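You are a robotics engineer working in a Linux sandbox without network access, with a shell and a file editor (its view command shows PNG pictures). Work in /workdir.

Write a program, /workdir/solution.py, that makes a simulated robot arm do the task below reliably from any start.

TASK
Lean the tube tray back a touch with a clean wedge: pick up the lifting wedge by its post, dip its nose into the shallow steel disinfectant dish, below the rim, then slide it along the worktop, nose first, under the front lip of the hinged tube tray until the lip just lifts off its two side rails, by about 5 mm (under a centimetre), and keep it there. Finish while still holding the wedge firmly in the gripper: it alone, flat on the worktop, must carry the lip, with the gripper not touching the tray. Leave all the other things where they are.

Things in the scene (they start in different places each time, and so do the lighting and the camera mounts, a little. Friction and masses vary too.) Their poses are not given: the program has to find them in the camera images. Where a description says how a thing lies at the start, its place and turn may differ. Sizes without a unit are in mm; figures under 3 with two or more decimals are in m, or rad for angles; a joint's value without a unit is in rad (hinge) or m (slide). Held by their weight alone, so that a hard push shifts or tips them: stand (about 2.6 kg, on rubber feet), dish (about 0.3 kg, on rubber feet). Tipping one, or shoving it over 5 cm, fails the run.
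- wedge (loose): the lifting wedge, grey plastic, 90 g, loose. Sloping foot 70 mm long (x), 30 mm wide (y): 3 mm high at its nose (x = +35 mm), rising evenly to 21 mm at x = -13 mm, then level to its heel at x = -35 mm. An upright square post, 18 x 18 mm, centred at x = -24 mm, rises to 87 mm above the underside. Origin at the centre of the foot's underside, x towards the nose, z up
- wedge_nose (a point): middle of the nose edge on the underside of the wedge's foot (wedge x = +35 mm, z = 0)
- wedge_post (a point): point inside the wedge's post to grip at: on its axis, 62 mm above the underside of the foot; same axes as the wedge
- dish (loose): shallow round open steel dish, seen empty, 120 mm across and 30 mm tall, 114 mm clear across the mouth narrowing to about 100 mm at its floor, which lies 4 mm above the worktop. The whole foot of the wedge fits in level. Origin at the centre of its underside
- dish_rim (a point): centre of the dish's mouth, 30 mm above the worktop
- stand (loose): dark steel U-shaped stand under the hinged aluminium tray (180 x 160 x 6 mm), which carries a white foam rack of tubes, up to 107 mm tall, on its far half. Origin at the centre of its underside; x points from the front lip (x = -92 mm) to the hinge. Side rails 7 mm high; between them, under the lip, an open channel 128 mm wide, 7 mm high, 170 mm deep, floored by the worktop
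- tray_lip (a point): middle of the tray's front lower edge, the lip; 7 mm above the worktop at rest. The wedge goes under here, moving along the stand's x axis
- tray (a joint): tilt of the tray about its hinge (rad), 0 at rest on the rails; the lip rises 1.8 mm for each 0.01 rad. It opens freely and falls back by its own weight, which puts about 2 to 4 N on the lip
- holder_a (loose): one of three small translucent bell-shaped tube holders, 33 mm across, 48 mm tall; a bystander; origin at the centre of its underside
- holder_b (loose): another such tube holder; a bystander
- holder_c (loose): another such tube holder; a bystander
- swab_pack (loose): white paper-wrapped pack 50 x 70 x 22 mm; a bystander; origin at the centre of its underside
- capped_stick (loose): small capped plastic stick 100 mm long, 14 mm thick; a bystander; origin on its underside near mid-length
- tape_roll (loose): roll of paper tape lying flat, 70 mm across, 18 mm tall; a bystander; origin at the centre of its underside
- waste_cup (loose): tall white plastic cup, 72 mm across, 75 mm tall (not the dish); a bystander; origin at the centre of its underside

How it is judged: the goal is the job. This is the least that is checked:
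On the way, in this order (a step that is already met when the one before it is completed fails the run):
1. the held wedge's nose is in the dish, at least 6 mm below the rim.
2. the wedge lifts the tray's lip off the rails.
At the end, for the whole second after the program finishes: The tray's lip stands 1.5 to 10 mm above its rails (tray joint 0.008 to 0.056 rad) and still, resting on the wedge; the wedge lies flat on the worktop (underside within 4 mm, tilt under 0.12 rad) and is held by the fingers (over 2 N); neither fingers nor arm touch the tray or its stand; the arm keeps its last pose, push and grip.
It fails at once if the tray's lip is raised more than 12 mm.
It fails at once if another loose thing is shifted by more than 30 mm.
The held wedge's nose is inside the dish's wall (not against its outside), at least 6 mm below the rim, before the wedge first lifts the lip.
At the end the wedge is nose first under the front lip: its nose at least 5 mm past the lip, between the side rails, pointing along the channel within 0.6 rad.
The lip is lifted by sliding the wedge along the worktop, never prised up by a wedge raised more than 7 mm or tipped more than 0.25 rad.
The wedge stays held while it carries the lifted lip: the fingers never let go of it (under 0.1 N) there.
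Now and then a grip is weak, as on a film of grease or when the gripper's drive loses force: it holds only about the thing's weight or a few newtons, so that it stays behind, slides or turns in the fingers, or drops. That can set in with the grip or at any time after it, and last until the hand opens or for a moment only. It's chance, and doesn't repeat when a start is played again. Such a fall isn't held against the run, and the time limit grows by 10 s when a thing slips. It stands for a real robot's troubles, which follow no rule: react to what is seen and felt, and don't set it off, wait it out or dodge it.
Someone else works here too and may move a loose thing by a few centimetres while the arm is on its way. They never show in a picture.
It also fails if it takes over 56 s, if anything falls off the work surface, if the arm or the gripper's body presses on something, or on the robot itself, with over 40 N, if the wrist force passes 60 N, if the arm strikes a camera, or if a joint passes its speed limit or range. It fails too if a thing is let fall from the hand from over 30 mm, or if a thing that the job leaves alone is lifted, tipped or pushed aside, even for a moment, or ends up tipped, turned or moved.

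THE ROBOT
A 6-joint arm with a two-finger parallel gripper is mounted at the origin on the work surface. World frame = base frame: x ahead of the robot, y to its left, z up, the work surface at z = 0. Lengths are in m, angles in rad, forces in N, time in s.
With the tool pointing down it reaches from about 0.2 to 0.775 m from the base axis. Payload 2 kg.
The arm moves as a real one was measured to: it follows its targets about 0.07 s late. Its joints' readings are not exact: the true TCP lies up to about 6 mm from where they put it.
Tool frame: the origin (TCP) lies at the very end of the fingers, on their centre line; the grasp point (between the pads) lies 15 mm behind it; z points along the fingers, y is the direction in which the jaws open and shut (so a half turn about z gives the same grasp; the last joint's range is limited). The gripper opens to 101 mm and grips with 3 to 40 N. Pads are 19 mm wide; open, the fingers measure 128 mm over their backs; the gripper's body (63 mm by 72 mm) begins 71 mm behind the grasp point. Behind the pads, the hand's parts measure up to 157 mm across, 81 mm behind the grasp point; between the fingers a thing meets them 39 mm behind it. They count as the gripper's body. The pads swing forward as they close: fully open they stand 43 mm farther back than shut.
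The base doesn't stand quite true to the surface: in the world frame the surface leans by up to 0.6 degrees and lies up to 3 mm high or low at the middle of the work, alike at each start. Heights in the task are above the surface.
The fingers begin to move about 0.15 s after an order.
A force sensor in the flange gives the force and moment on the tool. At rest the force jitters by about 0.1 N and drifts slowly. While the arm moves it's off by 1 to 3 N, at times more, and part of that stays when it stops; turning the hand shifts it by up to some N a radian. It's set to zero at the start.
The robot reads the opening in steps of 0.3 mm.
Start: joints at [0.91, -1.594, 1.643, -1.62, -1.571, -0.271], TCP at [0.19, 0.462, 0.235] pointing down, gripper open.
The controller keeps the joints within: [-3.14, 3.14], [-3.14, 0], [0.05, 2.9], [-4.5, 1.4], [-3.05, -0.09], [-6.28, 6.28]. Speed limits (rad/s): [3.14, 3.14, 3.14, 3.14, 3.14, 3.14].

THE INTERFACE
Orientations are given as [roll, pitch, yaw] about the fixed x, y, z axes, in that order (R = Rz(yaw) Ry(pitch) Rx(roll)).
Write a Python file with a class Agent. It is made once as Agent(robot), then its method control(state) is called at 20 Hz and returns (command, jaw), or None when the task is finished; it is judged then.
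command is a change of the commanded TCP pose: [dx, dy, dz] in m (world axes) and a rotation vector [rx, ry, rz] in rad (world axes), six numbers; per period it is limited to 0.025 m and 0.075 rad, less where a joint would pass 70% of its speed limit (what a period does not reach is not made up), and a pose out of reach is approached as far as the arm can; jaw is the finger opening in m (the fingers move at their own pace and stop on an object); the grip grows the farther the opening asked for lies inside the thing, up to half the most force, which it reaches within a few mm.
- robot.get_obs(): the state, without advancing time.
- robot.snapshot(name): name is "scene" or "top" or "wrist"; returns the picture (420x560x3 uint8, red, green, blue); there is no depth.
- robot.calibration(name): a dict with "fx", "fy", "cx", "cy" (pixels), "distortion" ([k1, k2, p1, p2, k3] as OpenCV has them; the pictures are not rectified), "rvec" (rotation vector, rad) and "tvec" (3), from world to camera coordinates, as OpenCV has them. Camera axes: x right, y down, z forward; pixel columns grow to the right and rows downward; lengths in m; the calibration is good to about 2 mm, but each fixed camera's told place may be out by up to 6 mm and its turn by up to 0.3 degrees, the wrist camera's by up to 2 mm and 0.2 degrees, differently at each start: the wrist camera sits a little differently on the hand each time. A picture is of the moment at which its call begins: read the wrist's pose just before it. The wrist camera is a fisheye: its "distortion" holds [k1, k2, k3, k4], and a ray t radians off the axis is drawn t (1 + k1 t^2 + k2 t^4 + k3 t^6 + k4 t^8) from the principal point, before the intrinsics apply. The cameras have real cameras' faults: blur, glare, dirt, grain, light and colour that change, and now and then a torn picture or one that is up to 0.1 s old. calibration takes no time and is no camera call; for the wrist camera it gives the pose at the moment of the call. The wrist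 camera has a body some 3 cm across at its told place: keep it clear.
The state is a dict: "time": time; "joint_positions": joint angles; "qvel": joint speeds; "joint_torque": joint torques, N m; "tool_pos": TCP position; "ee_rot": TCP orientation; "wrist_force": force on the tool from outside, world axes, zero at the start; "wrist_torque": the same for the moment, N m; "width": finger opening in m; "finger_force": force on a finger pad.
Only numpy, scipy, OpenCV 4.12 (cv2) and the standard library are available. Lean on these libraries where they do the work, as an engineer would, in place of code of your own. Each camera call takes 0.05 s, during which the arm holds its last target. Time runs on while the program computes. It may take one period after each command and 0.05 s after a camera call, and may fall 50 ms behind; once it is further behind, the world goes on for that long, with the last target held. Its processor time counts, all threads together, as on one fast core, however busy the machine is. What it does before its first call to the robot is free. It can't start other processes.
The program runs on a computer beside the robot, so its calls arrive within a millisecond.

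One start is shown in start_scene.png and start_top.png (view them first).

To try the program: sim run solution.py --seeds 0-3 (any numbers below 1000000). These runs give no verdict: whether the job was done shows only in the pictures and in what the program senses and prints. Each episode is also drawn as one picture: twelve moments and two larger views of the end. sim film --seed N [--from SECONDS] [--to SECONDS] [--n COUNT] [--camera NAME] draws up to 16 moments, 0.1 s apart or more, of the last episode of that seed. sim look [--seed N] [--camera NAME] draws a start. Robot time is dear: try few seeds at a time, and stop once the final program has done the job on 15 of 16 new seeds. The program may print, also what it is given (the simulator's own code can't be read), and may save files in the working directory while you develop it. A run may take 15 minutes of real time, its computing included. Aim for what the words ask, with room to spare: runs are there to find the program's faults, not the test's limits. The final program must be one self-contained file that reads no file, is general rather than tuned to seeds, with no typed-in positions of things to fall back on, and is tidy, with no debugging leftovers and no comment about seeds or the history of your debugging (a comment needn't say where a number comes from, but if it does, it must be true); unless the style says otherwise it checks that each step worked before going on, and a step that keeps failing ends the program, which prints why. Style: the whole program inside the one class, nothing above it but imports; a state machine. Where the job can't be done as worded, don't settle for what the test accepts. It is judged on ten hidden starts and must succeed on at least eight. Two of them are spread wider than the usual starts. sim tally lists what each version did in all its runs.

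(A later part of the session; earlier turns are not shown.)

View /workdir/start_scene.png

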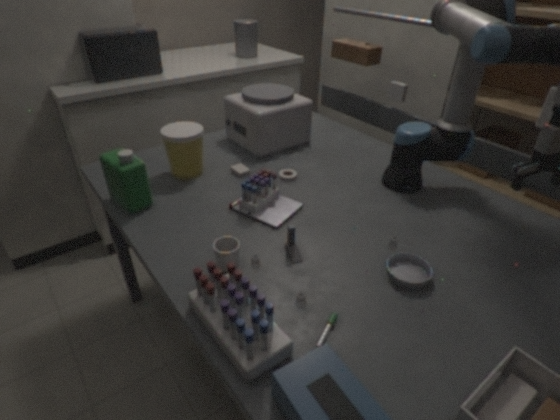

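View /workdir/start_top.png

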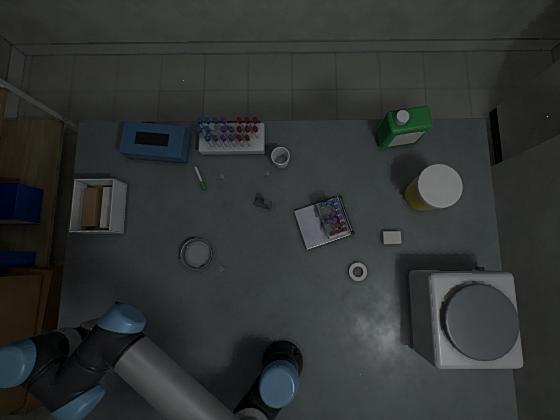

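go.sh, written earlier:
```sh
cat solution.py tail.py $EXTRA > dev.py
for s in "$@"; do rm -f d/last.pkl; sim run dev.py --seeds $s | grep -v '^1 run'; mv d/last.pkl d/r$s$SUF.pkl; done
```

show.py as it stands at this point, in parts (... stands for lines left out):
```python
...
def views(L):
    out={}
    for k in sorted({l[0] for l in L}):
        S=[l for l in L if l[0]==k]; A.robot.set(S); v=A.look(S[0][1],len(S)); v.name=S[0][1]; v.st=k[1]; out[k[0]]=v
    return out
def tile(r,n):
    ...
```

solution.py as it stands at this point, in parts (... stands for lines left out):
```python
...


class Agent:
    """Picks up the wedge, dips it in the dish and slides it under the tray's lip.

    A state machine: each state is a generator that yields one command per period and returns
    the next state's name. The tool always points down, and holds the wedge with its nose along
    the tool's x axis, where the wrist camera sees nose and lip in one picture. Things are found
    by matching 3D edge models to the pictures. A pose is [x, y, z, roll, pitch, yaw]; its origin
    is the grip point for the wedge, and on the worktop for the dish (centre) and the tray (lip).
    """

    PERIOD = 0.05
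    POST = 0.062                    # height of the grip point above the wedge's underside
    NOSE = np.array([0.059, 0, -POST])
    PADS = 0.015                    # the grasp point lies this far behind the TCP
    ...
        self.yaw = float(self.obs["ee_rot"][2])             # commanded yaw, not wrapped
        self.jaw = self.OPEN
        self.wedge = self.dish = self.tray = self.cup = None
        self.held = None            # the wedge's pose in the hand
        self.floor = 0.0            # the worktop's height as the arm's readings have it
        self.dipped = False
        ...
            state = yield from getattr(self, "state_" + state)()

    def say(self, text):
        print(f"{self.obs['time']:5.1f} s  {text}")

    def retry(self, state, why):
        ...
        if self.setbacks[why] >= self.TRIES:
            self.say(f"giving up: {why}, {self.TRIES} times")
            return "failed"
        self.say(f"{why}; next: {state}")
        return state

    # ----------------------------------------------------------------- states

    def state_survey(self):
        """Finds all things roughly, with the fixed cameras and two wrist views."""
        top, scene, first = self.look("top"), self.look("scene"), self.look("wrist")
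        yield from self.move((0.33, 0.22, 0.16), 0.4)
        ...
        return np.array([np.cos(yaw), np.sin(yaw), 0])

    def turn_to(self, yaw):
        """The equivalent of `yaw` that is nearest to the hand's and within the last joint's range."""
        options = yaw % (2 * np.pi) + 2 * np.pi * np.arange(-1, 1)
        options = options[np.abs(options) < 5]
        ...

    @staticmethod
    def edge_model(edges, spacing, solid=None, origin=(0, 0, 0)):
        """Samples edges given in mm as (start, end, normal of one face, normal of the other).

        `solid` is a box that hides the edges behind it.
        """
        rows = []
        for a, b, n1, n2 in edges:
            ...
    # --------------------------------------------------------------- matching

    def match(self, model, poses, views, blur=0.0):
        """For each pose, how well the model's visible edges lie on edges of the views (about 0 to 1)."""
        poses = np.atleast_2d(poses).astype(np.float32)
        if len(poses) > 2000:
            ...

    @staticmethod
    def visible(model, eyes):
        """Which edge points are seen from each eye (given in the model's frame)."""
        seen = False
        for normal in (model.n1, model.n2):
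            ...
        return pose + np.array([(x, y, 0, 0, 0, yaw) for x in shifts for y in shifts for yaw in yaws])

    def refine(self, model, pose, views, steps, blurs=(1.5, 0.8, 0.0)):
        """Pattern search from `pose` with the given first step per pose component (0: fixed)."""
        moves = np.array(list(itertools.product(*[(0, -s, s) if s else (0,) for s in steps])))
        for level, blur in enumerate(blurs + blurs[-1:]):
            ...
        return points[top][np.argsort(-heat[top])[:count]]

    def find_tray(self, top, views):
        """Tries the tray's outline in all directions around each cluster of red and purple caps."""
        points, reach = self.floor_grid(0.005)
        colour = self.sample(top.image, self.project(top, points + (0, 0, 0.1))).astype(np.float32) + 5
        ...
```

```bash
cd /workdir; cat > solution.py <<'E'
import itertools
from types import SimpleNamespace

import cv2
import numpy as np
from scipy.spatial.transform import Rotation


class Agent:
    """Picks up the wedge, dips it in the dish and slides it under the tray's lip.

    A state machine: survey > approach > grasp > dip > place > slide, with withdraw and set_down
    to renew a grip that slips. Each state is a generator that yields one command per period and
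    returns the next state's name, or raises a Setback that names the state to recover in.

    The tool points down and holds the wedge with its nose along the tool's x axis, where the
    wrist camera sees nose and lip in one picture. Things are found by matching 3D edge models to
    the pictures. A pose is [x, y, z, roll, pitch, yaw]; its origin is the grip point for the
    wedge, and lies on the worktop for the dish and cup (centre) and the tray (middle of the lip).
    """

    PERIOD = 0.05
    TRIES = 4                               # the same setback this often ends the program
    POST = 0.062                            # height of the grip point above the wedge's underside
    NOSE = np.array([0.059, 0, -POST])      # from the grip point
    HEEL = np.array([-0.011, 0, -POST])
    TOP = np.array([0.009, 0, 0.025])
    PADS = 0.015                            # the grasp point lies this far behind the TCP
    CAPS = np.array([0.13, -0.02, 0])       # middle of the red and purple tube caps, from the lip
    SLOPE = 18 / 48
    TOUCH = (0.007 - 0.003) / SLOPE         # the ramp meets the lip with the nose this far past it
    LIFT = 0.005
    RUN_UP = 0.014                          # gap between nose and lip when the wedge is put down
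    HOVER = 0.105                           # TCP height at which the open fingers clear the post
    OPEN, SHUT = 0.06, 0.0
    FIRM = 8.0                              # least finger force of a sound grip
    PRESS = 2.5                             # force that keeps the wedge on the worktop

    class Setback(Exception):
        """Raised with the state to go on in and the reason."""

    def __init__(self, robot):
        cv2.setNumThreads(1)
        self.wedge_coarse, self.wedge_fine = self.wedge_model(0.012), self.wedge_model(0.005)
        self.wedge_rear = self.wedge_model(0.005, up_to=0.027)  # what the tray never covers
        self.tray_coarse, self.tray_fine = self.tray_model(0.015), self.tray_model(0.005)
        self.dish_model, self.cup_model = self.ring_model(58.5, 30), self.ring_model(35, 75)
        self.robot = robot
        self.obs = robot.get_obs()
        self.pos = np.array(self.obs["tool_pos"], float)    # commanded TCP position
        self.yaw = float(self.obs["ee_rot"][2])             # commanded yaw, not wrapped
        self.home = self.pos, self.yaw
        self.jaw = self.OPEN
        self.wedge = self.dish = self.tray = self.cup = None
        self.held = None            # the wedge's pose in the hand's frame, as last seen
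        self.gripped = None         # the same, as it was picked up
        self.floor = 0.0            # the height of the surface under the hand, by the arm's readings
        self.free_force = 0.0       # vertical force reading with the wedge just off the surface
        self.dipped = False
        self.not_wedge = []
        self.setbacks = {}
        self.machine = self.run()

    def control(self, state):
        self.obs = state
        return next(self.machine, None)

    def run(self):
        state = "survey"
        while state != "done":
            try:
                state = yield from getattr(self, "state_" + state)()
            except self.Setback as setback:
                state, why = setback.args
                self.setbacks[why] = self.setbacks.get(why, 0) + 1
                if self.setbacks[why] == self.TRIES:
                    self.say(f"giving up: {why} ({self.TRIES} times)")
                    return
                self.say(f"{why}; next: {state}")

    def require(self, condition, state, why):
        if not condition:
            raise self.Setback(state, why)

    def say(self, text):
        print(f"{self.obs['time']:5.1f} s  {text}")

    # ----------------------------------------------------------------- states

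    def state_survey(self):
        """Finds all things roughly, with the fixed cameras and two wrist views."""
        if np.linalg.norm(self.pos - self.home[0]) > 0.01:
            yield from self.move((*self.pos[:2], self.home[0][2]), settle=False)
            yield from self.move(*self.home)
        top, scene, first = self.look("top"), self.look("scene"), self.look("wrist")
        yield from self.move((0.33, 0.22, 0.16), 0.4)
        wrist = self.look("wrist")
        self.tray, score = self.find_tray(top, [top, wrist])
        self.note("survey tray", self.tray, score)
        self.require(score > 0.35, "survey", "no tray in sight")
        self.dish, score = self.find_ring(self.dish_model, [top, wrist])
        self.note("survey dish", self.dish, score)
        self.require(score > 0.25, "survey", "no dish in sight")
        self.cup, score = self.find_ring(self.cup_model, [top, scene, wrist])
        self.note("survey cup", self.cup, score)
        self.wedge, score = self.find_wedge([top, scene, first, wrist])
        self.note("survey wedge", self.wedge, score)
        self.floor = 0.0
        return "approach"

    def state_approach(self):
        """Hovers over the post until the wedge is seen right under the open fingers."""
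        height = self.floor + self.HOVER
        if self.pos[2] < height:
            yield from self.move((*self.pos[:2], height), speed=0.2, settle=False)
        for _ in range(4):
            yield from self.move((*self.wedge[:2], height), self.turn_to(self.wedge[5]))
            pose, score = self.locate_wedge(self.look("wrist"))
            self.note("hover", pose, score)
            if score < 0.36:
                self.not_wedge = [self.wedge[:3]]
                raise self.Setback("survey", "no standing wedge under the hand")
            self.wedge = pose
            if np.linalg.norm(pose[:2] - self.pos[:2]) < 0.02 and np.cos(pose[5] - self.yaw) > 0.9:
                return "grasp"
        raise self.Setback("approach", "the hand does not get over the wedge")

    def state_grasp(self):
        """Straddles the post, corrects once more, grips, and checks that the wedge comes along."""
        yield from self.move((*self.wedge[:2], self.pos[2]), self.turn_to(self.wedge[5]), settle=False)
        yield from self.move((*self.wedge[:2], self.wedge[2] - self.PADS + 0.003), speed=0.1)
        poses = self.grid(self.wedge, 0.012, 0.003, (-0.15, 0, 0.15))
        pose, score = self.search(self.wedge_fine, poses, [self.look("wrist")], (0.002, 0.002, 0.003, 0, 0, 0.05))
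        self.note("straddle", pose, score)
        self.require(score > 0.36, "approach", "the post is not between the fingers")
        self.wedge, self.floor = pose, np.clip(pose[2] - self.POST, -0.01, 0.013)
        yield from self.move((*pose[:2], self.floor + self.POST - self.PADS), self.turn_to(pose[5]), settle=False)
        yield from self.fingers(self.SHUT)
        if not (0.015 < self.obs["width"] < 0.021 and self.obs["finger_force"] > self.FIRM):
            self.note("width", self.obs["width"], self.obs["finger_force"])
            yield from self.fingers(self.OPEN)
            raise self.Setback("approach", "no firm grip on the post")
        nominal = np.array([0, 0, self.PADS, 0, 0, 0])
        view = self.hand_view(self.look("wrist"))
        self.gripped, score = self.refine(self.wedge_fine, nominal, [view], (0.002, 0.002, 0.002, 0, 0, 0))
        self.held = self.gripped
        self.note("gripped", self.gripped, score)
        if self.depth() > -0.004 and abs(self.to_frame(self.tray, self.in_world(self.NOSE))[1]) < 0.1:
            yield from self.move(self.pos - (self.depth() + self.RUN_UP) * self.ahead(self.tray[5]), speed=0.03)
        yield from self.move(self.pos + (0, 0, 0.012), speed=0.06)
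        self.require(self.grip_sound(self.look("wrist")), "set_down", "the wedge slips as it is lifted")
        return "place" if self.dipped else "dip"

    def state_dip(self):
        """Lowers the foot, level and centred, to well below the dish's rim."""
        yaw = self.turn_to(self.tray[5])
        yield from self.carry(self.over(self.dish[:3], yaw), yaw)
        for clearance in (0.045, 0.012):
            for _ in range(4):
                view = self.look("wrist")
                sound = self.grip_sound(view)
                self.locate_dish(view)
                spot = self.over(self.dish[:3], yaw)
                if np.linalg.norm(spot - self.pos[:2]) < 0.006:
                    break
                yield from self.move((*spot, self.pos[2]), speed=0.15)
            else:
                raise self.Setback("dip", "the wedge does not get over the dish")
            self.floor = self.dish[2]
            if clearance > 0.03:
                yield from self.move((*spot, min(self.pos[2], self.height_for(clearance))), speed=0.12)
        yield from self.move((*spot, self.height_for(0.022)), speed=0.08)
        yield from self.lower(self.height_for(0.012))
        view = self.look("wrist")
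        sound = self.grip_sound(view)
        self.locate_dish(view)
        nose = self.in_world(self.NOSE) - self.dish[:3]
        self.note("dipped", nose, 0)
        self.require(np.hypot(*nose[:2]) < 0.05 and nose[2] < 0.02, "dip", "the nose is not down in the dish")
        self.dipped = True
        self.say(f"dipped, nose {1000 * (0.03 - nose[2]):.0f} mm below the rim")
        self.require(sound, "set_down", "the wedge has slipped in the fingers")
        return "place"

    def state_place(self):
        """Puts the held wedge flat on the worktop in front of the lip, pointing into the channel."""
        yield from self.carry(self.lane(), self.turn_to(self.tray[5]))
        for clearance in (0.03, 0.008):
            for _ in range(4):
                view = self.look("wrist")
                sound = self.grip_sound(view)
                self.locate_tray(view)
                spot, yaw = self.lane(), self.turn_to(self.tray[5])
                if np.linalg.norm(spot - self.pos[:2]) < 0.012:
                    break
                yield from self.move((*spot, self.pos[2]), yaw, speed=0.15)
            else:
                raise self.Setback("place", "the wedge does not get in front of the lip")
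            self.floor = self.tray[2]
            self.require(sound, "set_down", "the wedge has slipped in the fingers")
            yield from self.move((*spot, self.height_for(clearance)), yaw, speed=0.12)
        landed = yield from self.lower(self.height_for(-0.008))
        self.note("landed", self.in_world(self.NOSE)[2] - self.floor, landed)
        self.require(landed, "set_down", "the wedge gives way on the worktop")
        self.require(self.in_world(self.NOSE)[2] < self.floor + 0.007, "place", "the wedge stops above the worktop")
        yield from self.glide(0, 0.4)
        return "slide"

    def state_slide(self):
        """Slides in until the ramp is felt to meet the lip, then on by what makes the lift."""
        view = self.look("wrist")
        self.require(self.grip_sound(view), "set_down", "the wedge has slipped in the fingers")
        self.locate_tray(view)
        self.require(abs(self.to_frame(self.tray, self.in_world(self.NOSE))[1]) < 0.04 and -0.025 < self.depth() < 0
                     and np.cos(self.yaw - self.tray[5]) > 0.99, "place", "the wedge is not in line with the channel")
        yield from self.glide(0.003 - self.depth(), 0.9)
        unloaded = self.moment()
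        while self.moment() - unloaded < 0.22:
            self.require(self.depth() < self.TOUCH + 0.007, "withdraw", "the lip is not felt")
            yield from self.glide(0.0005, self.PERIOD)
        met = self.depth()
        self.note("met", met, self.moment() - unloaded)
        goal = met + self.LIFT / self.SLOPE
        for share in (0.3, 0.5, 1):
            yield from self.glide(share * (goal - self.depth()), 0.4)
            yield from self.glide(0, 0.15)
            view = self.look("wrist")
            self.require(self.grip_sound(view, self.wedge_rear), "withdraw", "the wedge slips against the lip")
        lift = self.seen_lift(view)
        self.note("end", self.moment() - unloaded, lift)
        self.say(f"lip lifted: {1000 * self.SLOPE * (self.depth() - met):.1f} mm by travel, {1000 * lift:.1f} mm by sight")
        return "done"

    def state_withdraw(self):
        """Pulls the wedge out from under the lip, never so far that the pads leave the post."""
        while self.depth() > self.TOUCH:
            yield from self.glide(-0.005, 0.3)
            yield from self.glide(0, 0.15)
            self.grip_sound(self.look("wrist"), self.wedge_rear)
            if self.held[0] > 0.008:
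                yield from self.glide(self.held[0], 0.5)
                self.grip_sound(self.look("wrist"), self.wedge_rear)
                raise self.Setback("withdraw", "the wedge sticks under the lip")
        yield from self.glide(-0.006, 0.4)
        return "set_down"

    def state_set_down(self):
        """Stands the wedge on what is below it and lets go, to grip it anew."""
        if self.pos[2] > self.height_for(0.016):
            yield from self.move((*self.pos[:2], self.height_for(0.014)), speed=0.08)
        yield from self.lower(self.floor + self.POST - self.PADS - 0.002)
        self.let_go()
        yield from self.fingers(self.OPEN)
        return "approach"

    def note(self, name, a, b):
        self.say(f"  {name} {np.round(a, 4)} {b:.4f}")

    # --------------------------------------------------------- the held wedge

    @staticmethod
    def ahead(yaw):
        return np.array([np.cos(yaw), np.sin(yaw), 0])

    @staticmethod
    def from_frame(pose, points):
        return Rotation.from_euler("xyz", pose[3:]).apply(points) + pose[:3]

    @staticmethod
    def to_frame(pose, points):
        return (points - pose[:3]) @ Rotation.from_euler("xyz", pose[3:]).as_matrix()

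    def in_world(self, point):
        """Where a point of the held wedge is."""
        return self.from_frame(np.r_[self.obs["tool_pos"], 0, 0, self.yaw], self.from_frame(self.held, point))

    def depth(self):
        """How far the held wedge's nose is past the lip."""
        return self.to_frame(self.tray, self.in_world(self.NOSE))[0]

    def height_for(self, clearance):
        """The TCP height that leaves this clearance under the held wedge."""
        return self.floor + clearance - self.from_frame(self.held, [self.NOSE, self.HEEL])[:, 2].min()

    def over(self, point, yaw):
        """The TCP's x and y that put the middle of the held wedge's foot over a point."""
        return (point - self.from_frame(self.held, (self.NOSE + self.HEEL) / 2)[0] * self.ahead(yaw))[:2]

    def lane(self):
        """The TCP's x and y at the start of the slide: mid-lip, or as near it as dish and cup allow."""
        for side in (0, 0.015, -0.015, 0.03, -0.03, 0):
            foot = self.from_frame(self.tray, [(-self.RUN_UP - x, side, 0) for x in (0.035, 0.015, 0.055)])
            if self.gap(foot, self.dish) > 0.085 and self.gap(foot, self.cup) > 0.06:
                break
        return self.over(foot[0], self.tray[5])

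    @staticmethod
    def gap(points, thing):
        return np.linalg.norm(points[:, :2] - thing[:2], axis=1).min()

    def grip_sound(self, view, model=None):
        """Measures the wedge's pose in the hand; true if it is gripped firmly and as it was picked up."""
        model, views = model or self.wedge_fine, [self.hand_view(view)]
        shifts = itertools.product(np.arange(-0.015, 0.016, 0.003), np.arange(-0.036, 0.013, 0.004), np.arange(-0.3, 0.61, 0.075))
        poses = self.gripped + np.array([(x, 0, z, 0, pitch, 0) for x, z, pitch in shifts])
        pose, score = self.search(model, poses, views, (0.002, 0, 0.002, 0, 0.03, 0), blur=1.0, keep=2)
        unmoved = self.match(model, self.grid(self.gripped, 0.0007, 0.0007), views).max()
        before, now = (self.project(views[0], self.from_frame(p, [self.HEEL, self.TOP])) for p in (self.gripped, pose))
        shift = np.linalg.norm(now - before, axis=1).max()
        slipped = shift > 1.5 and score > unmoved + 0.04
        self.held = pose if slipped else self.gripped
        self.note(f"held sh {shift:.1f} gain {score - unmoved:.3f} ff {self.obs['finger_force']:.1f}", pose - self.gripped, score)
        return not slipped and self.obs["finger_force"] > self.FIRM

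    def let_go(self):
        """Takes the wedge to be standing below where it was last held."""
        self.wedge = np.r_[self.in_world(np.zeros(3))[:2], self.floor + self.POST, 0, 0, self.yaw]
        self.held = None

    def moment(self):
        """The wrist moment that grows when the foot is held back."""
        return float(self.obs["wrist_torque"] @ self.ahead(self.yaw + np.pi / 2))

    # ----------------------------------------------------------------- motion

    def turn_to(self, yaw):
        """The equivalent of `yaw` that is nearest to the hand's and within the last joint's range."""
        options = yaw % (2 * np.pi) - np.array([0, 2 * np.pi])
        options = options[np.abs(options) < 5]
        return float(options[np.abs(options - self.yaw).argmin()])

    def step(self, shift=(0, 0, 0), turn=0.0):
        self.pos = self.pos + shift
        self.yaw += turn
        yield np.r_[shift, 0, 0, turn], self.jaw
        if self.held is not None and self.obs["width"] < 0.013:
            self.let_go()
            self.jaw = self.OPEN
            yield from self.wait(0.5)
            raise self.Setback("approach", "the wedge has dropped")

    def wait(self, seconds):
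        for _ in range(round(seconds / self.PERIOD)):
            yield from self.step()

    def fingers(self, jaw):
        """Opens or shuts the fingers and waits until they stand."""
        self.jaw = jaw
        yield from self.wait(0.3)
        for _ in range(15):
            width = self.obs["width"]
            yield from self.wait(0.1)
            if abs(self.obs["width"] - width) < 0.0005:
                break

    def move(self, goal, yaw=None, speed=0.35, settle=True):
        """A straight move with a smooth start and stop."""
        shift, turn = np.asarray(goal) - self.pos, 0.0 if yaw is None else yaw - self.yaw
        distance = np.linalg.norm(shift)
        cruise = max(distance / speed, abs(turn) / 1.4)
        ramp = np.clip(max(np.sqrt(distance), 0.5 * np.sqrt(abs(turn))), 0.1, 0.35)
        t = np.arange(self.PERIOD / 2, max(cruise, ramp) + ramp + self.PERIOD / 2, self.PERIOD)
        shares = np.minimum(np.minimum(t, t[::-1]) / ramp, 1)
        for share in shares / shares.sum():
            yield from self.step(shift * share, turn * share)
        if settle:
            yield from self.wait(0.25)
            if np.linalg.norm(self.obs["tool_pos"] - self.pos) > 0.004:  # the arm did not get all the way
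                self.pos = np.array(self.obs["tool_pos"], float)

    def carry(self, goal, yaw):
        """Carries the wedge above the low things, or higher if the way leads past the cup or the tubes."""
        way = np.linspace(self.pos[:2], goal, 20)
        tall = self.gap(way, self.cup) < 0.12 or self.gap(way, self.from_frame(self.tray, (0.13, 0, 0))) < 0.16
        height = self.height_for(0.125 if tall else 0.07)
        yield from self.move((*self.pos[:2], height), speed=0.15, settle=False)
        yield from self.move((*goal, height), yaw, speed=0.2)

    def lower(self, limit):
        """Goes slowly down to a TCP height; stops and returns true if the wedge meets something."""
        self.free_force = self.obs["wrist_force"][2]
        while self.pos[2] > limit:
            yield from self.step((0, 0, -0.0006))
            if self.obs["wrist_force"][2] - self.free_force > 3.5:
                yield from self.wait(0.15)
                if self.obs["wrist_force"][2] - self.free_force > 3:
                    return True
        yield from self.wait(0.1)
        return False

    def glide(self, distance, seconds):
        """Slides the wedge along the channel, keeping it lightly pressed on the worktop."""
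        count = round(seconds / self.PERIOD)
        for _ in range(count):
            excess = self.obs["wrist_force"][2] - self.free_force - self.PRESS
            yield from self.step(self.ahead(self.tray[5]) * distance / count + (0, 0, np.clip(1.5e-5 * excess, -3e-5, 2e-4)))

    # ------------------------------------------------------------ edge models

    @staticmethod
    def edge_model(edges, spacing, solid=None, origin=(0, 0, 0), up_to=np.inf):
        """Samples edges given in mm as (start, end, normal of one face, normal of the other).

        `solid` is a box that hides the edges behind it; samples beyond x = `up_to` are left out.
        """
        rows = []
        for a, b, n1, n2 in edges:
            a, b = np.subtract(a, origin) / 1000, np.subtract(b, origin) / 1000
            count = max(1, round(np.linalg.norm(b - a) / spacing))
            rows += [(a + (b - a) * (i + 0.5) / count, (b - a) / count, n1, n2) for i in range(count)]
        points, steps, n1, n2 = np.array([row for row in rows if row[0][0] < up_to], np.float32).transpose(1, 0, 2)
        if solid is not None:
            solid = (np.subtract(solid, origin) / 1000).astype(np.float32)
        return SimpleNamespace(points=points, steps=steps, n1=n1, n2=n2, solid=solid)

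    def wedge_model(self, spacing, up_to=np.inf):
        up, down, front, back, ramp = (0, 0, 1), (0, 0, -1), (1, 0, 0), (-1, 0, 0), (0.35, 0, 0.94)
        foot, post = 14.5, 8.5      # half widths as they show in the pictures
        edges = [((35, -foot, 2), (35, foot, 2), ramp, front),
                 ((-13, -foot, 21), (-13, foot, 21), ramp, up),
                 ((-35, -foot, 21), (-35, foot, 21), up, back),
                 ((-35, -foot, 0), (-35, foot, 0), down, back),
                 ((-15, -post, 21), (-15, post, 21), front, front),
                 ((-15, -post, 87), (-15, post, 87), up, front),
                 ((-32.5, -post, 86.5), (-32.5, post, 86.5), up, back)]
        for s in (-1, 1):
            side = (0, s, 0)
            edges += [((35, foot * s, 3), (-13, foot * s, 21), ramp, side),
                      ((-13, foot * s, 21), (-35, foot * s, 21), up, side),
                      ((35, foot * s, 0), (-35, foot * s, 0), down, side),
                      ((-35, foot * s, 0), (-35, foot * s, 21), back, side),
                      ((-15, post * s, 21), (-15, post * s, 87), front, side),
                      ((-33, post * s, 21), (-33, post * s, 87), back, side),
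                      ((-15, post * s, 87), (-33, post * s, 87), up, side)]
        return self.edge_model(edges, spacing, ((-32, -8, 0), (-16, 8, 86)), (-24, 0, 62), up_to)

    def ring_model(self, radius, height):
        up = (0, 0, 1)
        corners = [(radius * np.cos(a), radius * np.sin(a), height) for a in np.linspace(0, 2 * np.pi, 33)]
        return self.edge_model([(a, b, up, up) for a, b in zip(corners, corners[1:])], 0.012)

    def tray_model(self, spacing):
        up = (0, 0, 1)
        edges = [((0, -80, 12), (0, 80, 12), up, up),
                 ((0, -80, 12), (170, -80, 12), up, up),
                 ((0, 80, 12), (170, 80, 12), up, up)]
        return self.edge_model(edges, spacing, solid=((95, -70, 0), (165, 70, 100)))

    # ---------------------------------------------------------------- cameras

    def look(self, name):
        """A view: the median of three pictures, its calibration and its field of edge directions."""
        obs, cal = self.robot.get_obs(), self.robot.calibration(name)
        a, b, c = (self.robot.snapshot(name) for _ in range(3))
        image = np.maximum(np.minimum(a, b), np.minimum(np.maximum(a, b), c))
        rot = cv2.Rodrigues(np.asarray(cal["rvec"], float))[0]
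        view = SimpleNamespace(obs=obs, cal=cal, fisheye=name == "wrist", image=image, rot=rot.astype(np.float32),
                               centre=(-rot.T @ cal["tvec"]).astype(np.float32), blurred={})
        grey = image.astype(np.float32).mean(axis=2)
        around = np.array([[1, 1, 1], [1, 0, 1], [1, 1, 1]], np.uint8)
        grey = np.clip(grey, cv2.erode(grey, around), cv2.dilate(grey, around))     # removes dead pixels
        grey = np.log(cv2.GaussianBlur(grey, (0, 0), 0.6) + 10)
        gx, gy = (cv2.Scharr(grey, cv2.CV_32F, i, 1 - i, scale=1 / 32) for i in (1, 0))
        size = cv2.magnitude(gx, gy) + 1e-6
        sharp = cv2.morphologyEx(size, cv2.MORPH_TOPHAT, np.ones((7, 7), np.uint8))  # soft shading is no edge
        knee = max(0.015, 3 * float(np.median(sharp[100:300:2, 150:400:2])))
        view.free = self.beside_hand(view) if view.fisheye else np.ones_like(grey)
        gain = view.free * sharp / ((sharp + knee) * size * size)
        # With the gradient's angle doubled, dark-to-light and light-to-dark edges count alike.
        view.field = cv2.merge([(gx * gx - gy * gy) * gain, 2 * gx * gy * gain, view.free])
        return view

    def beside_hand(self, view):
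        """1 where the wrist picture shows the scene or a held post, 0 where it shows the hand."""
        tool = np.r_[view.obs["tool_pos"], view.obs["ee_rot"]]
        half = view.obs["width"] / 2
        back = 0.043 * (view.obs["width"] / 0.101) ** 2.5 if half > 0 else 0
        free = np.ones(view.image.shape[:2], np.float32)

        def paint(corners, value):
            pixels = np.rint(self.project(view, self.from_frame(tool, corners))).astype(np.int32)
            cv2.fillConvexPoly(free, cv2.convexHull(pixels), value)

        paint([(x, y, z) for x, z in ((0.018, -0.078), (0.036, -0.11), (0.036, -0.2)) for y in (-0.04, 0.04)], 0)
        for s in (-1, 1):
            pad = [(x, s * y, -back - z) for x in (-0.011, 0.011) for y in (half, half + 0.013) for z in (0, 0.032)]
            link = [(x, s * y, -0.085) for x in (-0.012, 0.014) for y in (0.005, 0.04)]
            knuckle = [(x, s * (half + 0.026), -back - 0.045) for x in (-0.012, 0.014)]
            paint(pad, 0)
            paint(pad[1::2] + link + knuckle, 0)
        free = cv2.erode(free, np.ones((3, 3), np.uint8))
        if half < 0.012:
            paint(list(itertools.product((-0.02, 0.012), (-half - 0.001, half + 0.001), (0.02, -0.052))), 1)
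        return free

    @staticmethod
    def hand_view(view):
        """A wrist view in the hand's frame: origin at the TCP, x along the tool's, z up."""
        turn = Rotation.from_euler("z", view.obs["ee_rot"][2]).as_matrix().astype(np.float32)
        centre = ((view.centre - view.obs["tool_pos"]) @ turn).astype(np.float32)
        return SimpleNamespace(**{**vars(view), "rot": view.rot @ turn, "centre": centre})

    @staticmethod
    def project(view, points):
        """Pixels of points, for arrays of any shape; both lenses have only two radial terms."""
        cal = view.cal
        q = (np.asarray(points, np.float32) - view.centre) @ view.rot.T
        x, y, z = q[..., 0], q[..., 1], q[..., 2]
        r = np.sqrt(x * x + y * y) + 1e-9
        t = np.arctan2(r, z) if view.fisheye else r / np.maximum(z, 0.01)
        k1, k2 = map(float, cal["distortion"][:2])
        scale = t * (1 + t * t * (k1 + k2 * t * t)) / r
        return np.stack([float(cal["fx"]) * scale * x + float(cal["cx"]),
                         float(cal["fy"]) * scale * y + float(cal["cy"])], axis=-1)

    @staticmethod
    def sample(image, pixels):
        return cv2.remap(image, pixels, None, cv2.INTER_LINEAR)

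    # --------------------------------------------------------------- matching

    def match(self, model, poses, views, blur=0.0):
        """For each pose, how well the model's visible edges lie on edges of the views (about 0 to 1)."""
        if len(poses) > 1000:
            parts = np.array_split(poses, len(poses) // 500)
            return np.concatenate([self.match(model, part, views, blur) for part in parts])
        turn = Rotation.from_euler("xyz", poses[:, 3:]).as_matrix().astype(np.float32)
        origin = poses[:, None, :3].astype(np.float32)
        points = model.points @ turn.transpose(0, 2, 1) + origin
        half_steps = 0.5 * model.steps @ turn.transpose(0, 2, 1)
        total = 0
        for view in views:
            if blur not in view.blurred:
                view.blurred[blur] = cv2.GaussianBlur(view.field, (0, 0), blur) if blur else view.field
            a, b = self.project(view, points - half_steps), self.project(view, points + half_steps)
            field = self.sample(view.blurred[blur], (a + b) / 2)
            du, dv = (b - a).transpose(2, 0, 1)
            length = np.sqrt(du * du + dv * dv) + 1e-6
            along = (field[..., 0] * (dv * dv - du * du) - field[..., 1] * 2 * du * dv) / length
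            seen = self.visible(model, ((view.centre - origin) @ turn)[:, 0])
            total += (along * seen).sum(1) / ((length * seen * (0.3 + 0.7 * field[..., 2])).sum(1) + 5)
        return total / len(views)

    @staticmethod
    def visible(model, eyes):
        """Which edge points are seen from each eye (given in the model's frame)."""
        seen = False
        for normal in (model.n1, model.n2):
            seen = seen | (eyes @ normal.T > (model.points * normal).sum(1))
        if model.solid is not None:
            enter, leave = 0, 1
            for k in range(3):
                start = model.points[:, k]
                ray = 1 / (eyes[:, k, None] - start + 1e-9)
                t0, t1 = (model.solid[0, k] - start) * ray, (model.solid[1, k] - start) * ray
                enter, leave = np.maximum(enter, np.minimum(t0, t1)), np.minimum(leave, np.maximum(t0, t1))
            seen = seen & (enter > leave)
        return seen

    @staticmethod
    def grid(pose, reach, step, turns=(0,)):
        shifts = np.arange(-round(reach / step), round(reach / step) + 1) * step
        return pose + np.array([(x, y, 0, 0, 0, turn) for x in shifts for y in shifts for turn in turns])

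    def refine(self, model, pose, views, steps):
        """Pattern search from `pose` with the given first step per pose component (0: fixed)."""
        moves = np.array(list(itertools.product(*[(0, -s, s) if s else (0,) for s in steps])))
        for level, blur in enumerate((1.5, 0.8, 0.0, 0.0)):
            for _ in range(5):
                poses = pose + moves / 2 ** level
                scores = self.match(model, poses, views, blur)
                best = int(scores.argmax())
                pose = poses[best]
                if best == 0:
                    break
        return pose, float(scores[best])

    def search(self, model, poses, views, steps, blur=1.5, keep=3):
        """Refines the best few unlike poses of a set; returns the best result and its score."""
        scores = self.match(model, poses, views, blur)
        found = []
        for _ in range(keep):
            pose = poses[scores.argmax()]
            found.append(self.refine(model, pose, views, steps))
            scores[(np.linalg.norm(poses[:, :3] - pose[:3], axis=1) < 0.012)
                   & (np.cos(poses[:, 3:] - pose[3:]).min(axis=1) > 0.85)] = -1
        return max(found, key=lambda pair: pair[1])

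    # --------------------------------------------- finding things from afar

    @staticmethod
    def worktop(step):
        """Points of the worktop ahead of the robot, and which of them are about within reach."""
        x, y = np.meshgrid(np.arange(0.1, 0.84, step), np.arange(-0.7, 0.7, step), indexing="ij")
        return np.stack([x, y, 0 * x], axis=-1), (np.hypot(x, y) > 0.22) & (np.hypot(x, y) < 0.84)

    @staticmethod
    def peaks(points, heat, count, size):
        heat = heat.astype(np.float32)
        top = heat >= cv2.dilate(heat, np.ones((size, size), np.uint8))
        return points[top][np.argsort(-heat[top])[:count]]

    def find_tray(self, top, views):
        """Tries the tray's outline in all directions around each cluster of red and purple caps."""
        points, reach = self.worktop(0.005)
        colour = self.sample(top.image, self.project(top, points + (0, 0, 0.1))).astype(np.float32) + 5
        red, green, blue = cv2.split(colour / np.median(colour[reach], axis=0))
        caps = (red > 1.2 * green) & (blue > 0.75 * green)
        heat = cv2.GaussianBlur(caps.astype(np.float32), (0, 0), 5) * reach
        poses = [self.grid(np.r_[self.from_frame(np.r_[spot, 0, 0, yaw], -self.CAPS), 0, 0, yaw], 0.018, 0.006)
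                 for spot in self.peaks(points, heat, 4, 21) for yaw in np.arange(0, 2 * np.pi, 0.1)]
        return self.search(self.tray_coarse, np.concatenate(poses), views, (0.003, 0.003, 0, 0, 0, 0.03))

    def find_ring(self, model, views):
        points, reach = self.worktop(0.007)
        return self.search(model, np.pad(points[reach], ((0, 0), (0, 3))), views, (0.003, 0.003, 0, 0, 0, 0))

    def find_wedge(self, views):
        """The best match with bare worktop around it, among spots where all views show something upright."""
        points, reach = self.worktop(0.004)
        heat = reach.astype(np.float32)
        for view in views:
            edges = cv2.GaussianBlur(np.linalg.norm(view.field[..., :2], axis=-1), (0, 0), 2)
            edges = np.maximum(edges - np.median(edges[100:300, 150:400]), 0.01)
            column = [self.sample(edges, self.project(view, points + (0, 0, z))) for z in (0.01, 0.04, 0.07)]
            heat *= np.minimum(np.min(column, axis=0), 0.3) + 0.1 * np.mean(column, axis=0) + 0.002
        heat[(np.abs(self.to_frame(self.tray, points)[..., :2] - (0.095, 0)) < (0.115, 0.1)).all(axis=-1)] = 0
        for spot in self.not_wedge:
            heat[np.linalg.norm(points[..., :2] - spot[:2], axis=-1) < 0.03] = 0
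        ring = np.array([[r * self.ahead(a) for a in np.arange(0, 2 * np.pi, 0.15)] for r in (0.055, 0.07, 0.085, 0.1)])
        found = []
        for spot in self.peaks(points, heat, 24, 9):
            poses = self.grid(np.r_[spot[:2], self.POST, 0, 0, 0], 0.01, 0.005, np.arange(0, 2 * np.pi, 0.35))
            pose, score = self.search(self.wedge_coarse, poses, views, (0.003, 0.003, 0, 0, 0, 0.12), blur=1.0, keep=1)
            around = ring + self.from_frame(pose, (self.NOSE + self.HEEL) / 2)
            clutter = [np.linalg.norm(self.sample(v.field, self.project(v, around))[..., :2], axis=-1) for v in views]
            found.append((pose, score - float(np.mean(clutter))))
        return max(found, key=lambda pair: pair[1])

    # --------------------------------------- measuring things from close by
    # Each search is wide enough for a thing that someone has moved since it was last seen.

    def locate_wedge(self, view):
        poses = self.grid(self.wedge, 0.07, 0.005, np.arange(0, 2 * np.pi, 0.26))
        pose, _ = self.search(self.wedge_coarse, poses, [view], (0.002, 0.002, 0, 0, 0, 0.08), keep=5)
        return self.refine(self.wedge_fine, pose, [view], (0.002, 0.002, 0, 0, 0, 0.05))

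    def locate_dish(self, view):
        pose, score = self.search(self.dish_model, self.grid(self.dish, 0.08, 0.004), [view], (0.002, 0.002, 0.002, 0, 0, 0))
        self.note("dish", pose, score)
        self.require(score > 0.35, "dip", "the dish is not seen under the hand")
        self.dish = pose

    def locate_tray(self, view):
        poses = self.grid(self.tray, 0.066, 0.006, np.arange(-0.36, 0.37, 0.06))
        pose, _ = self.search(self.tray_coarse, poses, [view], (0.003, 0.003, 0, 0, 0, 0.02))
        pose, score = self.refine(self.tray_fine, pose, [view], (0.002, 0.002, 0.002, 0, 0, 0.02))
        self.note("tray", pose, score)
        self.require(score > 0.4, "place", "the tray is not seen in front of the wedge")
        self.tray = pose

    def seen_lift(self, view):
        """How far the lip has risen since the tray was last located."""
        lifts = np.arange(-0.004, 0.014, 0.00025)
        poses = self.tray + np.outer(lifts, (0, 0, 1, 0, 1 / 0.18, 0))
        return lifts[self.match(self.tray_fine, poses, [view], 0.8).argmax()]
E
sed -i 's/A.look(S\[0\]\[1\],len(S))/A.look(S[0][1])/' show.py
bash go.sh 2 3 4 5
```

```text
seed 2: ran (25.14 s, 1.14 s of it while the program computed)
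  peaks (forces smoothed over 0.04 s; joint_speed as a share of its limit): {'wrist_N': 5.74, 'joint_speed': 0.38}; upsets: ['wedge was moved 19 mm at 3.5 s']
  printed:
      1.9 s    survey tray [ 0.5781 -0.0684  0.      0.      0.      4.4675] 0.6612
      1.9 s    survey dish [0.6164 0.1493 0.     0.     0.     0.    ] 0.5082
      1.9 s    survey cup [0.7541 0.0008 0.     0.     0.     0.    ] 0.5323
      1.9 s    survey wedge [0.5169 0.352  0.062  0.     0.     0.215 ] 0.0995
      4.2 s    hover [0.5361 0.336  0.062  0.     0.     0.285 ] 0.4952
      5.1 s    hover [0.5366 0.3358 0.062  0.     0.     6.5688] 0.5749
      6.6 s    straddle [0.5291 0.336  0.0489 0.     0.     6.525 ] 0.5763
      7.6 s    gripped [0.0002 0.0005 0.0127 0.     0.     0.    ] 0.6524
      8.3 s    held sh 1.1 gain 0.025 ff 18.1 [0.0012 0.     0.0007 0.     0.0225 0.    ] 0.6745
     11.2 s    held sh 0.6 gain -0.008 ff 18.1 [ 0.0002  0.     -0.001   0.     -0.0075  0.    ] 0.5471
     11.2 s    dish [ 0.6229  0.1443 -0.0072  0.      0.      0.    ] 0.6250
     11.8 s    held sh 0.5 gain 0.002 ff 18.1 [ 0.0005  0.     -0.0005  0.     -0.0037  0.    ] 0.5463
     11.8 s    dish [ 0.6211  0.1448 -0.0095  0.      0.      0.    ] 0.6188
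     12.6 s    held sh 0.7 gain 0.008 ff 18.1 [0.0007 0.     0.0002 0.     0.0113 0.    ] 0.5659
     12.6 s    dish [ 0.6234  0.145  -0.0087  0.      0.      0.    ] 0.6511
     14.4 s    held sh 0.6 gain 0.003 ff 18.1 [ 0.0005  0.     -0.      0.      0.0113  0.    ] 0.5427
     14.4 s    dish [ 0.6231  0.1448 -0.008   0.      0.      0.    ] 0.6475
     14.4 s    dipped [-0.0079 -0.0338  0.0109] 0.0000
     14.4 s  dipped, nose 19 mm below the rim
     16.7 s    held sh 0.6 gain 0.000 ff 18.1 [0.001  0.     0.0005 0.     0.0038 0.    ] 0.6329
     16.7 s    tray [ 0.5759 -0.0721 -0.0032  0.      0.      4.4825] 0.8611
     17.6 s    held sh 0.4 gain 0.004 ff 18.1 [ 0.0002  0.     -0.0005  0.      0.      0.    ] 0.6709
     17.6 s    tray [ 0.5761 -0.0721 -0.0048  0.      0.      4.4825] 0.8730
     19.6 s    landed -0.0053 1.0000
     20.0 s    held sh 0.9 gain 0.006 ff 18.7 [-0.      0.      0.0005  0.     -0.03    0.    ] 0.5050
     20.0 s    tray [ 0.5756 -0.0721 -0.0035  0.      0.      4.485 ] 0.8643
     21.7 s    met 0.0082 0.4804
     22.2 s    held sh 0.7 gain 0.010 ff 18.6 [-0.      0.     -0.0008  0.     -0.015   0.    ] 0.5376
     22.9 s    held sh 0.4 gain 0.005 ff 18.6 [ 0.0005  0.      0.0005  0.     -0.0075  0.    ] 0.5037
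     23.6 s    held sh 0.4 gain 0.006 ff 18.5 [ 0.0005  0.      0.0005  0.     -0.0075  0.    ] 0.5013
     23.6 s    end 0.8928 0.0063
     23.6 s  lip lifted: 5.0 mm by travel, 6.3 mm by sight
seed 2 drawn, picture: /workdir/pics/film_12_2.png
seed 3: stopped at 55.53 s: the program stopped with an error, or used up its computing time (55.53 s, 1.57 s of it while the program computed)
  peaks (forces smoothed over 0.04 s; joint_speed as a share of its limit): {'wrist_N': 22.72, 'joint_speed': 0.5}; upsets: ['wedge was moved 25 mm at 1.3 s']
  printed:
    Traceback (most recent call last):
      File "/workdir/dev.py", line 697, in control
        pickle.dump((s.robot.L,s.T,s.fits),open('d/last.pkl','wb')); return None
        ~~~~~~~~~~~^^^^^^^^^^^^^^^^^^^^^^^^^^^^^^^^^^^^^^^^^^^^^^^^
    OSError: [Errno 27] File too large
      1.9 s    survey tray [ 0.4695 -0.127   0.      0.      0.      4.655 ] 0.6474
      1.9 s    survey dish [0.5191 0.1084 0.     0.     0.     0.    ] 0.6552
      1.9 s    survey cup [ 0.811  -0.0501  0.      0.      0.      0.    ] 0.4956
      1.9 s    survey wedge [0.5349 0.3138 0.062  0.     0.     2.025 ] 0.0810
      4.7 s    hover [0.5179 0.3323 0.062  0.     0.     2.005 ] 0.5434
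      5.5 s    hover [0.5191 0.3325 0.062  0.     0.     2.0563] 0.5584
      7.1 s    straddle [0.5206 0.3275 0.0511 0.     0.     2.05  ] 0.6509
      8.1 s    gripped [0.0005 0.0005 0.0145 0.     0.     0.    ] 0.6527
      8.9 s    held sh 0.8 gain 0.014 ff 17.7 [0.0012 0.     0.0022 0.     0.0263 0.    ] 0.6872
     12.2 s    held sh 0.6 gain 0.011 ff 17.7 [ 0.0017  0.      0.0017  0.     -0.0037  0.    ] 0.6712
     12.2 s    dish [ 0.5179  0.1036 -0.0072  0.      0.      0.    ] 0.6853
     12.9 s    held sh 0.3 gain 0.005 ff 17.7 [0.0005 0.     0.0005 0.     0.0075 0.    ] 0.6495
     12.9 s    dish [ 0.5209  0.1071 -0.0113  0.      0.      0.    ] 0.6952
     14.8 s    held sh 0.2 gain 0.004 ff 17.7 [0.0007 0.     0.0007 0.     0.     0.    ] 0.6481
     14.8 s    dish [ 0.5196  0.1029 -0.005   0.      0.      0.    ] 0.7569
     14.8 s    dipped [-0.0004 -0.0307  0.0055] 0.0000
     14.8 s  dipped, nose 25 mm below the rim
     17.2 s    held sh 0.6 gain 0.020 ff 17.7 [ 0.0012  0.      0.0025  0.     -0.0112  0.    ] 0.7158
     17.2 s    tray [ 0.4665 -0.125  -0.0038  0.      0.      4.6925] 0.8364
     18.2 s    held sh 0.7 gain 0.022 ff 17.7 [ 0.001   0.      0.0025  0.     -0.0075  0.    ] 0.6905
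     18.2 s    tray [ 0.4677 -0.1254  0.0045  0.      0.      4.695 ] 0.8198
     20.3 s    landed -0.0083 0.0000
     20.3 s  the wedge gives way on the worktop; next: set_down
     22.1 s    hover [ 0.4674 -0.0574  0.0665  0.      0.     10.9987] 0.6082
     23.6 s    straddle [ 0.4679 -0.0556  0.0612  0.      0.     10.9862] 0.6749
     24.5 s    gripped [0.0005 0.     0.0148 0.     0.     0.    ] 0.6261
     25.3 s    held sh 2.3 gain 0.011 ff 18.5 [-0.001   0.      0.0025  0.      0.0375  0.    ] 0.6423
     26.5 s    held sh 0.4 gain 0.018 ff 18.5 [-0.0018  0.     -0.0033  0.     -0.015   0.    ] 0.7167
     26.5 s    tray [ 0.4664 -0.1245 -0.0043  0.      0.      4.695 ] 0.8267
     27.6 s    held sh 2.4 gain 0.009 ff 18.5 [-0.0013  0.      0.0012  0.      0.045   0.    ] 0.6840
     27.6 s    tray [ 0.466  -0.1244 -0.0033  0.      0.      4.695 ] 0.8606
     29.0 s    landed 0.0021 1.0000
     29.4 s    held sh 2.3 gain 0.018 ff 19.0 [-0.001   0.      0.0022  0.      0.0375  0.    ] 0.6226
     29.4 s    tray [ 0.466  -0.1244 -0.002   0.      0.      4.69  ] 0.8679
     31.5 s    met 0.0127 0.2334
     32.1 s    held sh 1.1 gain 0.024 ff 18.9 [-0.0015  0.     -0.0015  0.     -0.0337  0.    ] 0.5894
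     32.8 s    held sh 2.8 gain 0.034 ff 18.9 [-0.0023  0.     -0.0003  0.      0.0525  0.    ] 0.6033
     33.5 s    held sh 2.7 gain 0.053 ff 18.9 [-0.003   0.     -0.0015  0.      0.0488  0.    ] 0.5926
     33.5 s  the wedge slips against the lip; next: withdraw
     34.1 s    held sh 2.7 gain 0.028 ff 18.8 [-0.003   0.     -0.0018  0.      0.0488  0.    ] 0.5876
     34.7 s    held sh 1.2 gain 0.024 ff 18.8 [-0.0015  0.     -0.0015  0.     -0.0375  0.    ] 0.5733
     35.3 s    held sh 1.2 gain 0.031 ff 18.9 [-0.0015  0.     -0.0015  0.     -0.0375  0.    ] 0.6080
     35.9 s    held sh 1.2 gain 0.026 ff 18.8 [-0.0015  0.     -0.0015  0.     -0.0375  0.    ] 0.6049
     38.3 s    hover [ 0.4678 -0.0636  0.0588  0.      0.      4.7412] 0.5723
     39.9 s    straddle [ 0.4678 -0.0633  0.0584  0.      0.      4.7162] 0.6542
     40.8 s    gripped [0.     0.0002 0.0142 0.     0.     0.    ] 0.6225
     42.4 s    held sh 1.2 gain 0.011 ff 17.6 [0.001  0.     0.0025 0.     0.0338 0.    ] 0.6230
     43.6 s    held sh 0.6 gain 0.003 ff 17.7 [ 0.0002  0.     -0.0003  0.     -0.0112  0.    ] 0.7205
     43.6 s    tray [ 0.4664 -0.1246 -0.0038  0.      0.      4.695 ] 0.8305
     44.6 s    held sh 1.0 gain 0.007 ff 17.6 [0.0007 0.     0.0015 0.     0.03   0.    ] 0.6815
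     44.6 s    tray [ 0.4662 -0.1248 -0.0028  0.      0.      4.6925] 0.8493
     46.4 s    landed -0.0018 1.0000
     46.8 s    held sh 1.5 gain 0.029 ff 18.2 [-0.      0.      0.0017  0.      0.0338  0.    ] 0.6287
     46.8 s    tray [ 0.4661 -0.1245 -0.0023  0.      0.      4.685 ] 0.8630
     48.6 s    met 0.0101 0.5255
     49.2 s    held sh 2.7 gain 0.001 ff 18.0 [-0.0005  0.      0.0017  0.      0.06    0.    ] 0.5412
     49.9 s    held sh 2.0 gain 0.021 ff 18.0 [-0.0003  0.      0.0017  0.      0.045   0.    ] 0.5351
     50.6 s    held sh 2.0 gain 0.047 ff 18.0 [-0.0003  0.      0.0017  0.      0.045   0.    ] 0.5526
     50.6 s  the wedge slips against the lip; next: withdraw
     51.2 s    held sh 1.9 gain 0.033 ff 17.8 [-0.0003  0.      0.0017  0.      0.0413  0.    ] 0.5372
     51.8 s    held sh 0.4 gain 0.006 ff 17.9 [-0.      0.     -0.      0.     -0.0112  0.    ] 0.5327
     52.4 s    held sh 0.3 gain 0.010 ff 18.0 [ 0.0007  0.      0.0012  0.     -0.0075  0.    ] 0.5498
     54.8 s    hover [ 0.4595 -0.1098  0.0592  0.      0.      6.3025] 0.3674
seed 3 drawn, picture: /workdir/pics/film_13_3.png
seed 4: stopped at 16.94 s: the force at the wrist passed 60 N (16.94 s, 0.88 s of it while the program computed)
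  peaks (forces smoothed over 0.04 s; joint_speed as a share of its limit): {'wrist_N': 60.79, 'joint_speed': 0.5}
  printed:
      1.9 s    survey tray [ 0.5872 -0.1496  0.      0.      0.      4.2113] 0.6752
      1.9 s    survey dish [0.6435 0.1329 0.     0.     0.     0.    ] 0.5138
      1.9 s    survey cup [ 0.7871 -0.0225  0.      0.      0.      0.    ] 0.4414
      1.9 s    survey wedge [0.5275 0.3903 0.062  0.     0.     1.445 ] 0.1525
      4.2 s    hover [0.5343 0.3948 0.062  0.     0.     1.5612] 0.4798
      5.9 s    straddle [0.532  0.3855 0.0447 0.     0.     1.5237] 0.6302
      6.9 s    gripped [0.0035 0.0005 0.014  0.     0.     0.    ] 0.5391
      7.7 s    held sh 0.4 gain 0.006 ff 18.9 [-0.      0.      0.0002  0.      0.0113  0.    ] 0.5373
     11.0 s    held sh 0.1 gain 0.003 ff 18.9 [-0.0003  0.     -0.0005  0.     -0.0037  0.    ] 0.5833
     11.0 s    dish [ 0.661   0.1351 -0.0148  0.      0.      0.    ] 0.6322
     11.7 s    held sh 0.1 gain 0.002 ff 18.9 [0.0002 0.     0.0002 0.     0.     0.    ] 0.5659
     11.7 s    dish [ 0.6633  0.1341 -0.0328  0.      0.      0.    ] 0.6018
     12.8 s    held sh 0.5 gain -0.025 ff 18.9 [-0.0015  0.     -0.0028  0.      0.0075  0.    ] 0.4553
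     12.8 s    dish [ 0.6595  0.1339 -0.0505  0.      0.      0.    ] 0.6291
     14.2 s    held sh 8.9 gain 0.134 ff 24.8 [-0.0013  0.      0.0152  0.     -0.0112  0.    ] 0.4878
     14.2 s    dish [ 0.6608  0.1391 -0.0593  0.      0.      0.    ] 0.6317
     14.2 s    dipped [-0.0135 -0.035   0.0515] 0.0000
     14.2 s  the nose is not down in the dish; next: dip
     15.2 s    held sh 9.1 gain 0.027 ff 17.4 [ 0.0002  0.      0.0167  0.     -0.0375  0.    ] 0.4367
     15.2 s    dish [ 0.663   0.1374 -0.064   0.      0.      0.    ] 0.6551
     15.8 s    held sh 9.2 gain 0.044 ff 17.4 [ 0.0005  0.      0.0172  0.     -0.0412  0.    ] 0.4334
     15.8 s    dish [ 0.6598  0.1391 -0.0638  0.      0.      0.    ] 0.6412
     16.7 s    held sh 12.2 gain 0.131 ff 26.9 [-0.0018  0.      0.0185  0.     -0.0637  0.    ] 0.5070
     16.7 s    dish [ 0.6605  0.1384 -0.0568  0.      0.      0.    ] 0.6371
seed 4 drawn, picture: /workdir/pics/film_14_4.png
seed 5: stopped at 55.54 s: the program stopped with an error, or used up its computing time (55.54 s, 1.49 s of it while the program computed)
  peaks (forces smoothed over 0.04 s; joint_speed as a share of its limit): {'wrist_N': 15.9, 'joint_speed': 0.43}
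  printed:
    Traceback (most recent call last):
      File "/workdir/dev.py", line 697, in control
        pickle.dump((s.robot.L,s.T,s.fits),open('d/last.pkl','wb')); return None
        ~~~~~~~~~~~^^^^^^^^^^^^^^^^^^^^^^^^^^^^^^^^^^^^^^^^^^^^^^^^
    OSError: [Errno 27] File too large
      1.9 s    survey tray [0.5505 0.0119 0.     0.     0.     4.7788] 0.6968
      1.9 s    survey dish [0.4044 0.4329 0.     0.     0.     0.    ] 0.7157
      1.9 s    survey cup [ 0.783  -0.0715  0.      0.      0.      0.    ] 0.5148
      1.9 s    survey wedge [0.3569 0.2326 0.062  0.     0.     1.69  ] 0.1747
      4.4 s    hover [0.3546 0.2351 0.062  0.     0.     1.7988] 0.5411
      6.0 s    straddle [0.3539 0.2306 0.0489 0.     0.     1.7862] 0.6522
      7.0 s    gripped [0.0008 0.0005 0.0145 0.     0.     0.    ] 0.6915
      7.8 s    held sh 0.2 gain 0.001 ff 18.0 [0.0002 0.     0.0002 0.     0.0038 0.    ] 0.6965
     11.3 s    held sh 2.2 gain 0.026 ff 18.1 [-0.      0.      0.0025  0.      0.0488  0.    ] 0.6509
     11.3 s    dish [ 0.4016  0.4324 -0.0112  0.      0.      0.    ] 0.7188
     12.1 s    held sh 1.6 gain 0.045 ff 18.0 [-0.      0.     -0.001   0.     -0.0412  0.    ] 0.6543
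     12.1 s    dish [ 0.4014  0.4379 -0.0168  0.      0.      0.    ] 0.6156
     12.7 s    held sh 2.0 gain 0.021 ff 18.0 [0.0002 0.     0.002  0.     0.0488 0.    ] 0.6420
     12.7 s    dish [ 0.3974  0.4361 -0.0293  0.      0.      0.    ] 0.6375
     14.1 s    held sh 1.1 gain 0.016 ff 18.9 [-0.0005  0.     -0.0015  0.     -0.03    0.    ] 0.6681
     14.1 s    dish [ 0.4029  0.4354 -0.013   0.      0.      0.    ] 0.7270
     14.1 s    dipped [-0.0025 -0.0339  0.005 ] 0.0000
     14.1 s  dipped, nose 25 mm below the rim
     17.5 s    held sh 1.5 gain 0.009 ff 18.0 [-0.0013  0.     -0.0028  0.     -0.045   0.    ] 0.6838
     17.5 s    tray [ 0.5499  0.0086 -0.0058  0.      0.      4.7812] 0.8713
     18.2 s    held sh 1.7 gain 0.020 ff 18.0 [-0.001   0.     -0.0025  0.     -0.0487  0.    ] 0.6739
     18.2 s    tray [ 0.5496  0.0089 -0.0048  0.      0.      4.7812] 0.8652
     20.3 s    landed -0.0063 1.0000
     20.7 s    held sh 1.6 gain 0.015 ff 18.6 [-0.0008  0.     -0.002   0.     -0.045   0.    ] 0.6450
     20.7 s    tray [ 0.5497  0.0089 -0.0055  0.      0.      4.7812] 0.8752
     22.3 s    met 0.0077 0.3056
     22.9 s    held sh 2.1 gain 0.076 ff 18.5 [ 0.0007  0.     -0.      0.     -0.0525  0.    ] 0.6502
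     22.9 s  the wedge slips against the lip; next: withdraw
     23.5 s    held sh 1.6 gain 0.067 ff 18.3 [-0.0005  0.     -0.0015  0.     -0.045   0.    ] 0.6619
     25.8 s    hover [ 0.5452  0.0637  0.0572  0.      0.     11.0025] 0.4349
     27.3 s    straddle [ 0.5477  0.0732  0.0415  0.      0.     11.0275] 0.5471
     28.3 s    gripped [ 0.002  -0.001   0.0088  0.      0.      0.    ] 0.5174
     29.8 s    held sh 2.7 gain 0.121 ff 17.4 [0.0102 0.     0.0137 0.     0.0075 0.    ] 0.5877
     29.8 s  the wedge slips as it is lifted; next: set_down
     32.9 s    hover [ 0.5464  0.0755  0.052   0.      0.     10.9906] 0.5359
     34.4 s    straddle [ 0.5464  0.076   0.0539  0.      0.     11.0281] 0.6016
     35.4 s    gripped [ 0.0008 -0.0005  0.0145  0.      0.      0.    ] 0.6095
     36.1 s    held sh 1.5 gain 0.030 ff 18.8 [ 0.0012  0.      0.001   0.     -0.0337  0.    ] 0.6383
     37.4 s    held sh 1.3 gain 0.024 ff 18.8 [ 0.001   0.      0.0012  0.     -0.0337  0.    ] 0.6722
     37.4 s    tray [ 0.55    0.0091 -0.0065  0.      0.      4.7837] 0.8677
     38.4 s    held sh 1.4 gain 0.061 ff 18.8 [ 0.002   0.      0.0022  0.     -0.0262  0.    ] 0.6836
     38.4 s    tray [ 0.5497  0.0089 -0.0058  0.      0.      4.7887] 0.8589
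     40.2 s    landed -0.003 1.0000
     40.6 s    held sh 1.4 gain 0.019 ff 19.4 [-0.0005  0.      0.0005  0.      0.03    0.    ] 0.6437
     40.6 s    tray [ 0.5496  0.0089 -0.0053  0.      0.      4.7837] 0.8893
     42.5 s    met 0.0097 0.4018
     43.0 s    held sh 2.0 gain 0.053 ff 19.4 [ 0.001   0.      0.0005  0.     -0.0487  0.    ] 0.6190
     43.0 s  the wedge slips against the lip; next: withdraw
     43.6 s    held sh 1.5 gain 0.038 ff 19.3 [ 0.0017  0.      0.0017  0.     -0.03    0.    ] 0.6172
     45.9 s    hover [0.5388 0.0261 0.0562 0.     0.     9.455 ] 0.4358
     47.9 s    hover [ 0.5433  0.0651  0.0562  0.      0.     11.0488] 0.5541
     49.9 s    hover [ 0.5448  0.0636  0.0562  0.      0.     11.01  ] 0.4358
     51.4 s    straddle [ 0.547   0.0726  0.0431  0.      0.     11.0475] 0.5620
     52.4 s    gripped [0.001 0.    0.006 0.    0.    0.   ] 0.5122
     53.9 s    held sh 3.4 gain 0.090 ff 17.4 [ 0.0062  0.      0.0075  0.     -0.0562  0.    ] 0.5816
     53.9 s  the wedge slips as it is lifted; next: set_down
seed 5 drawn, picture: /workdir/pics/film_15_5.png
mv: cannot stat 'd/last.pkl': No such file or directory
```

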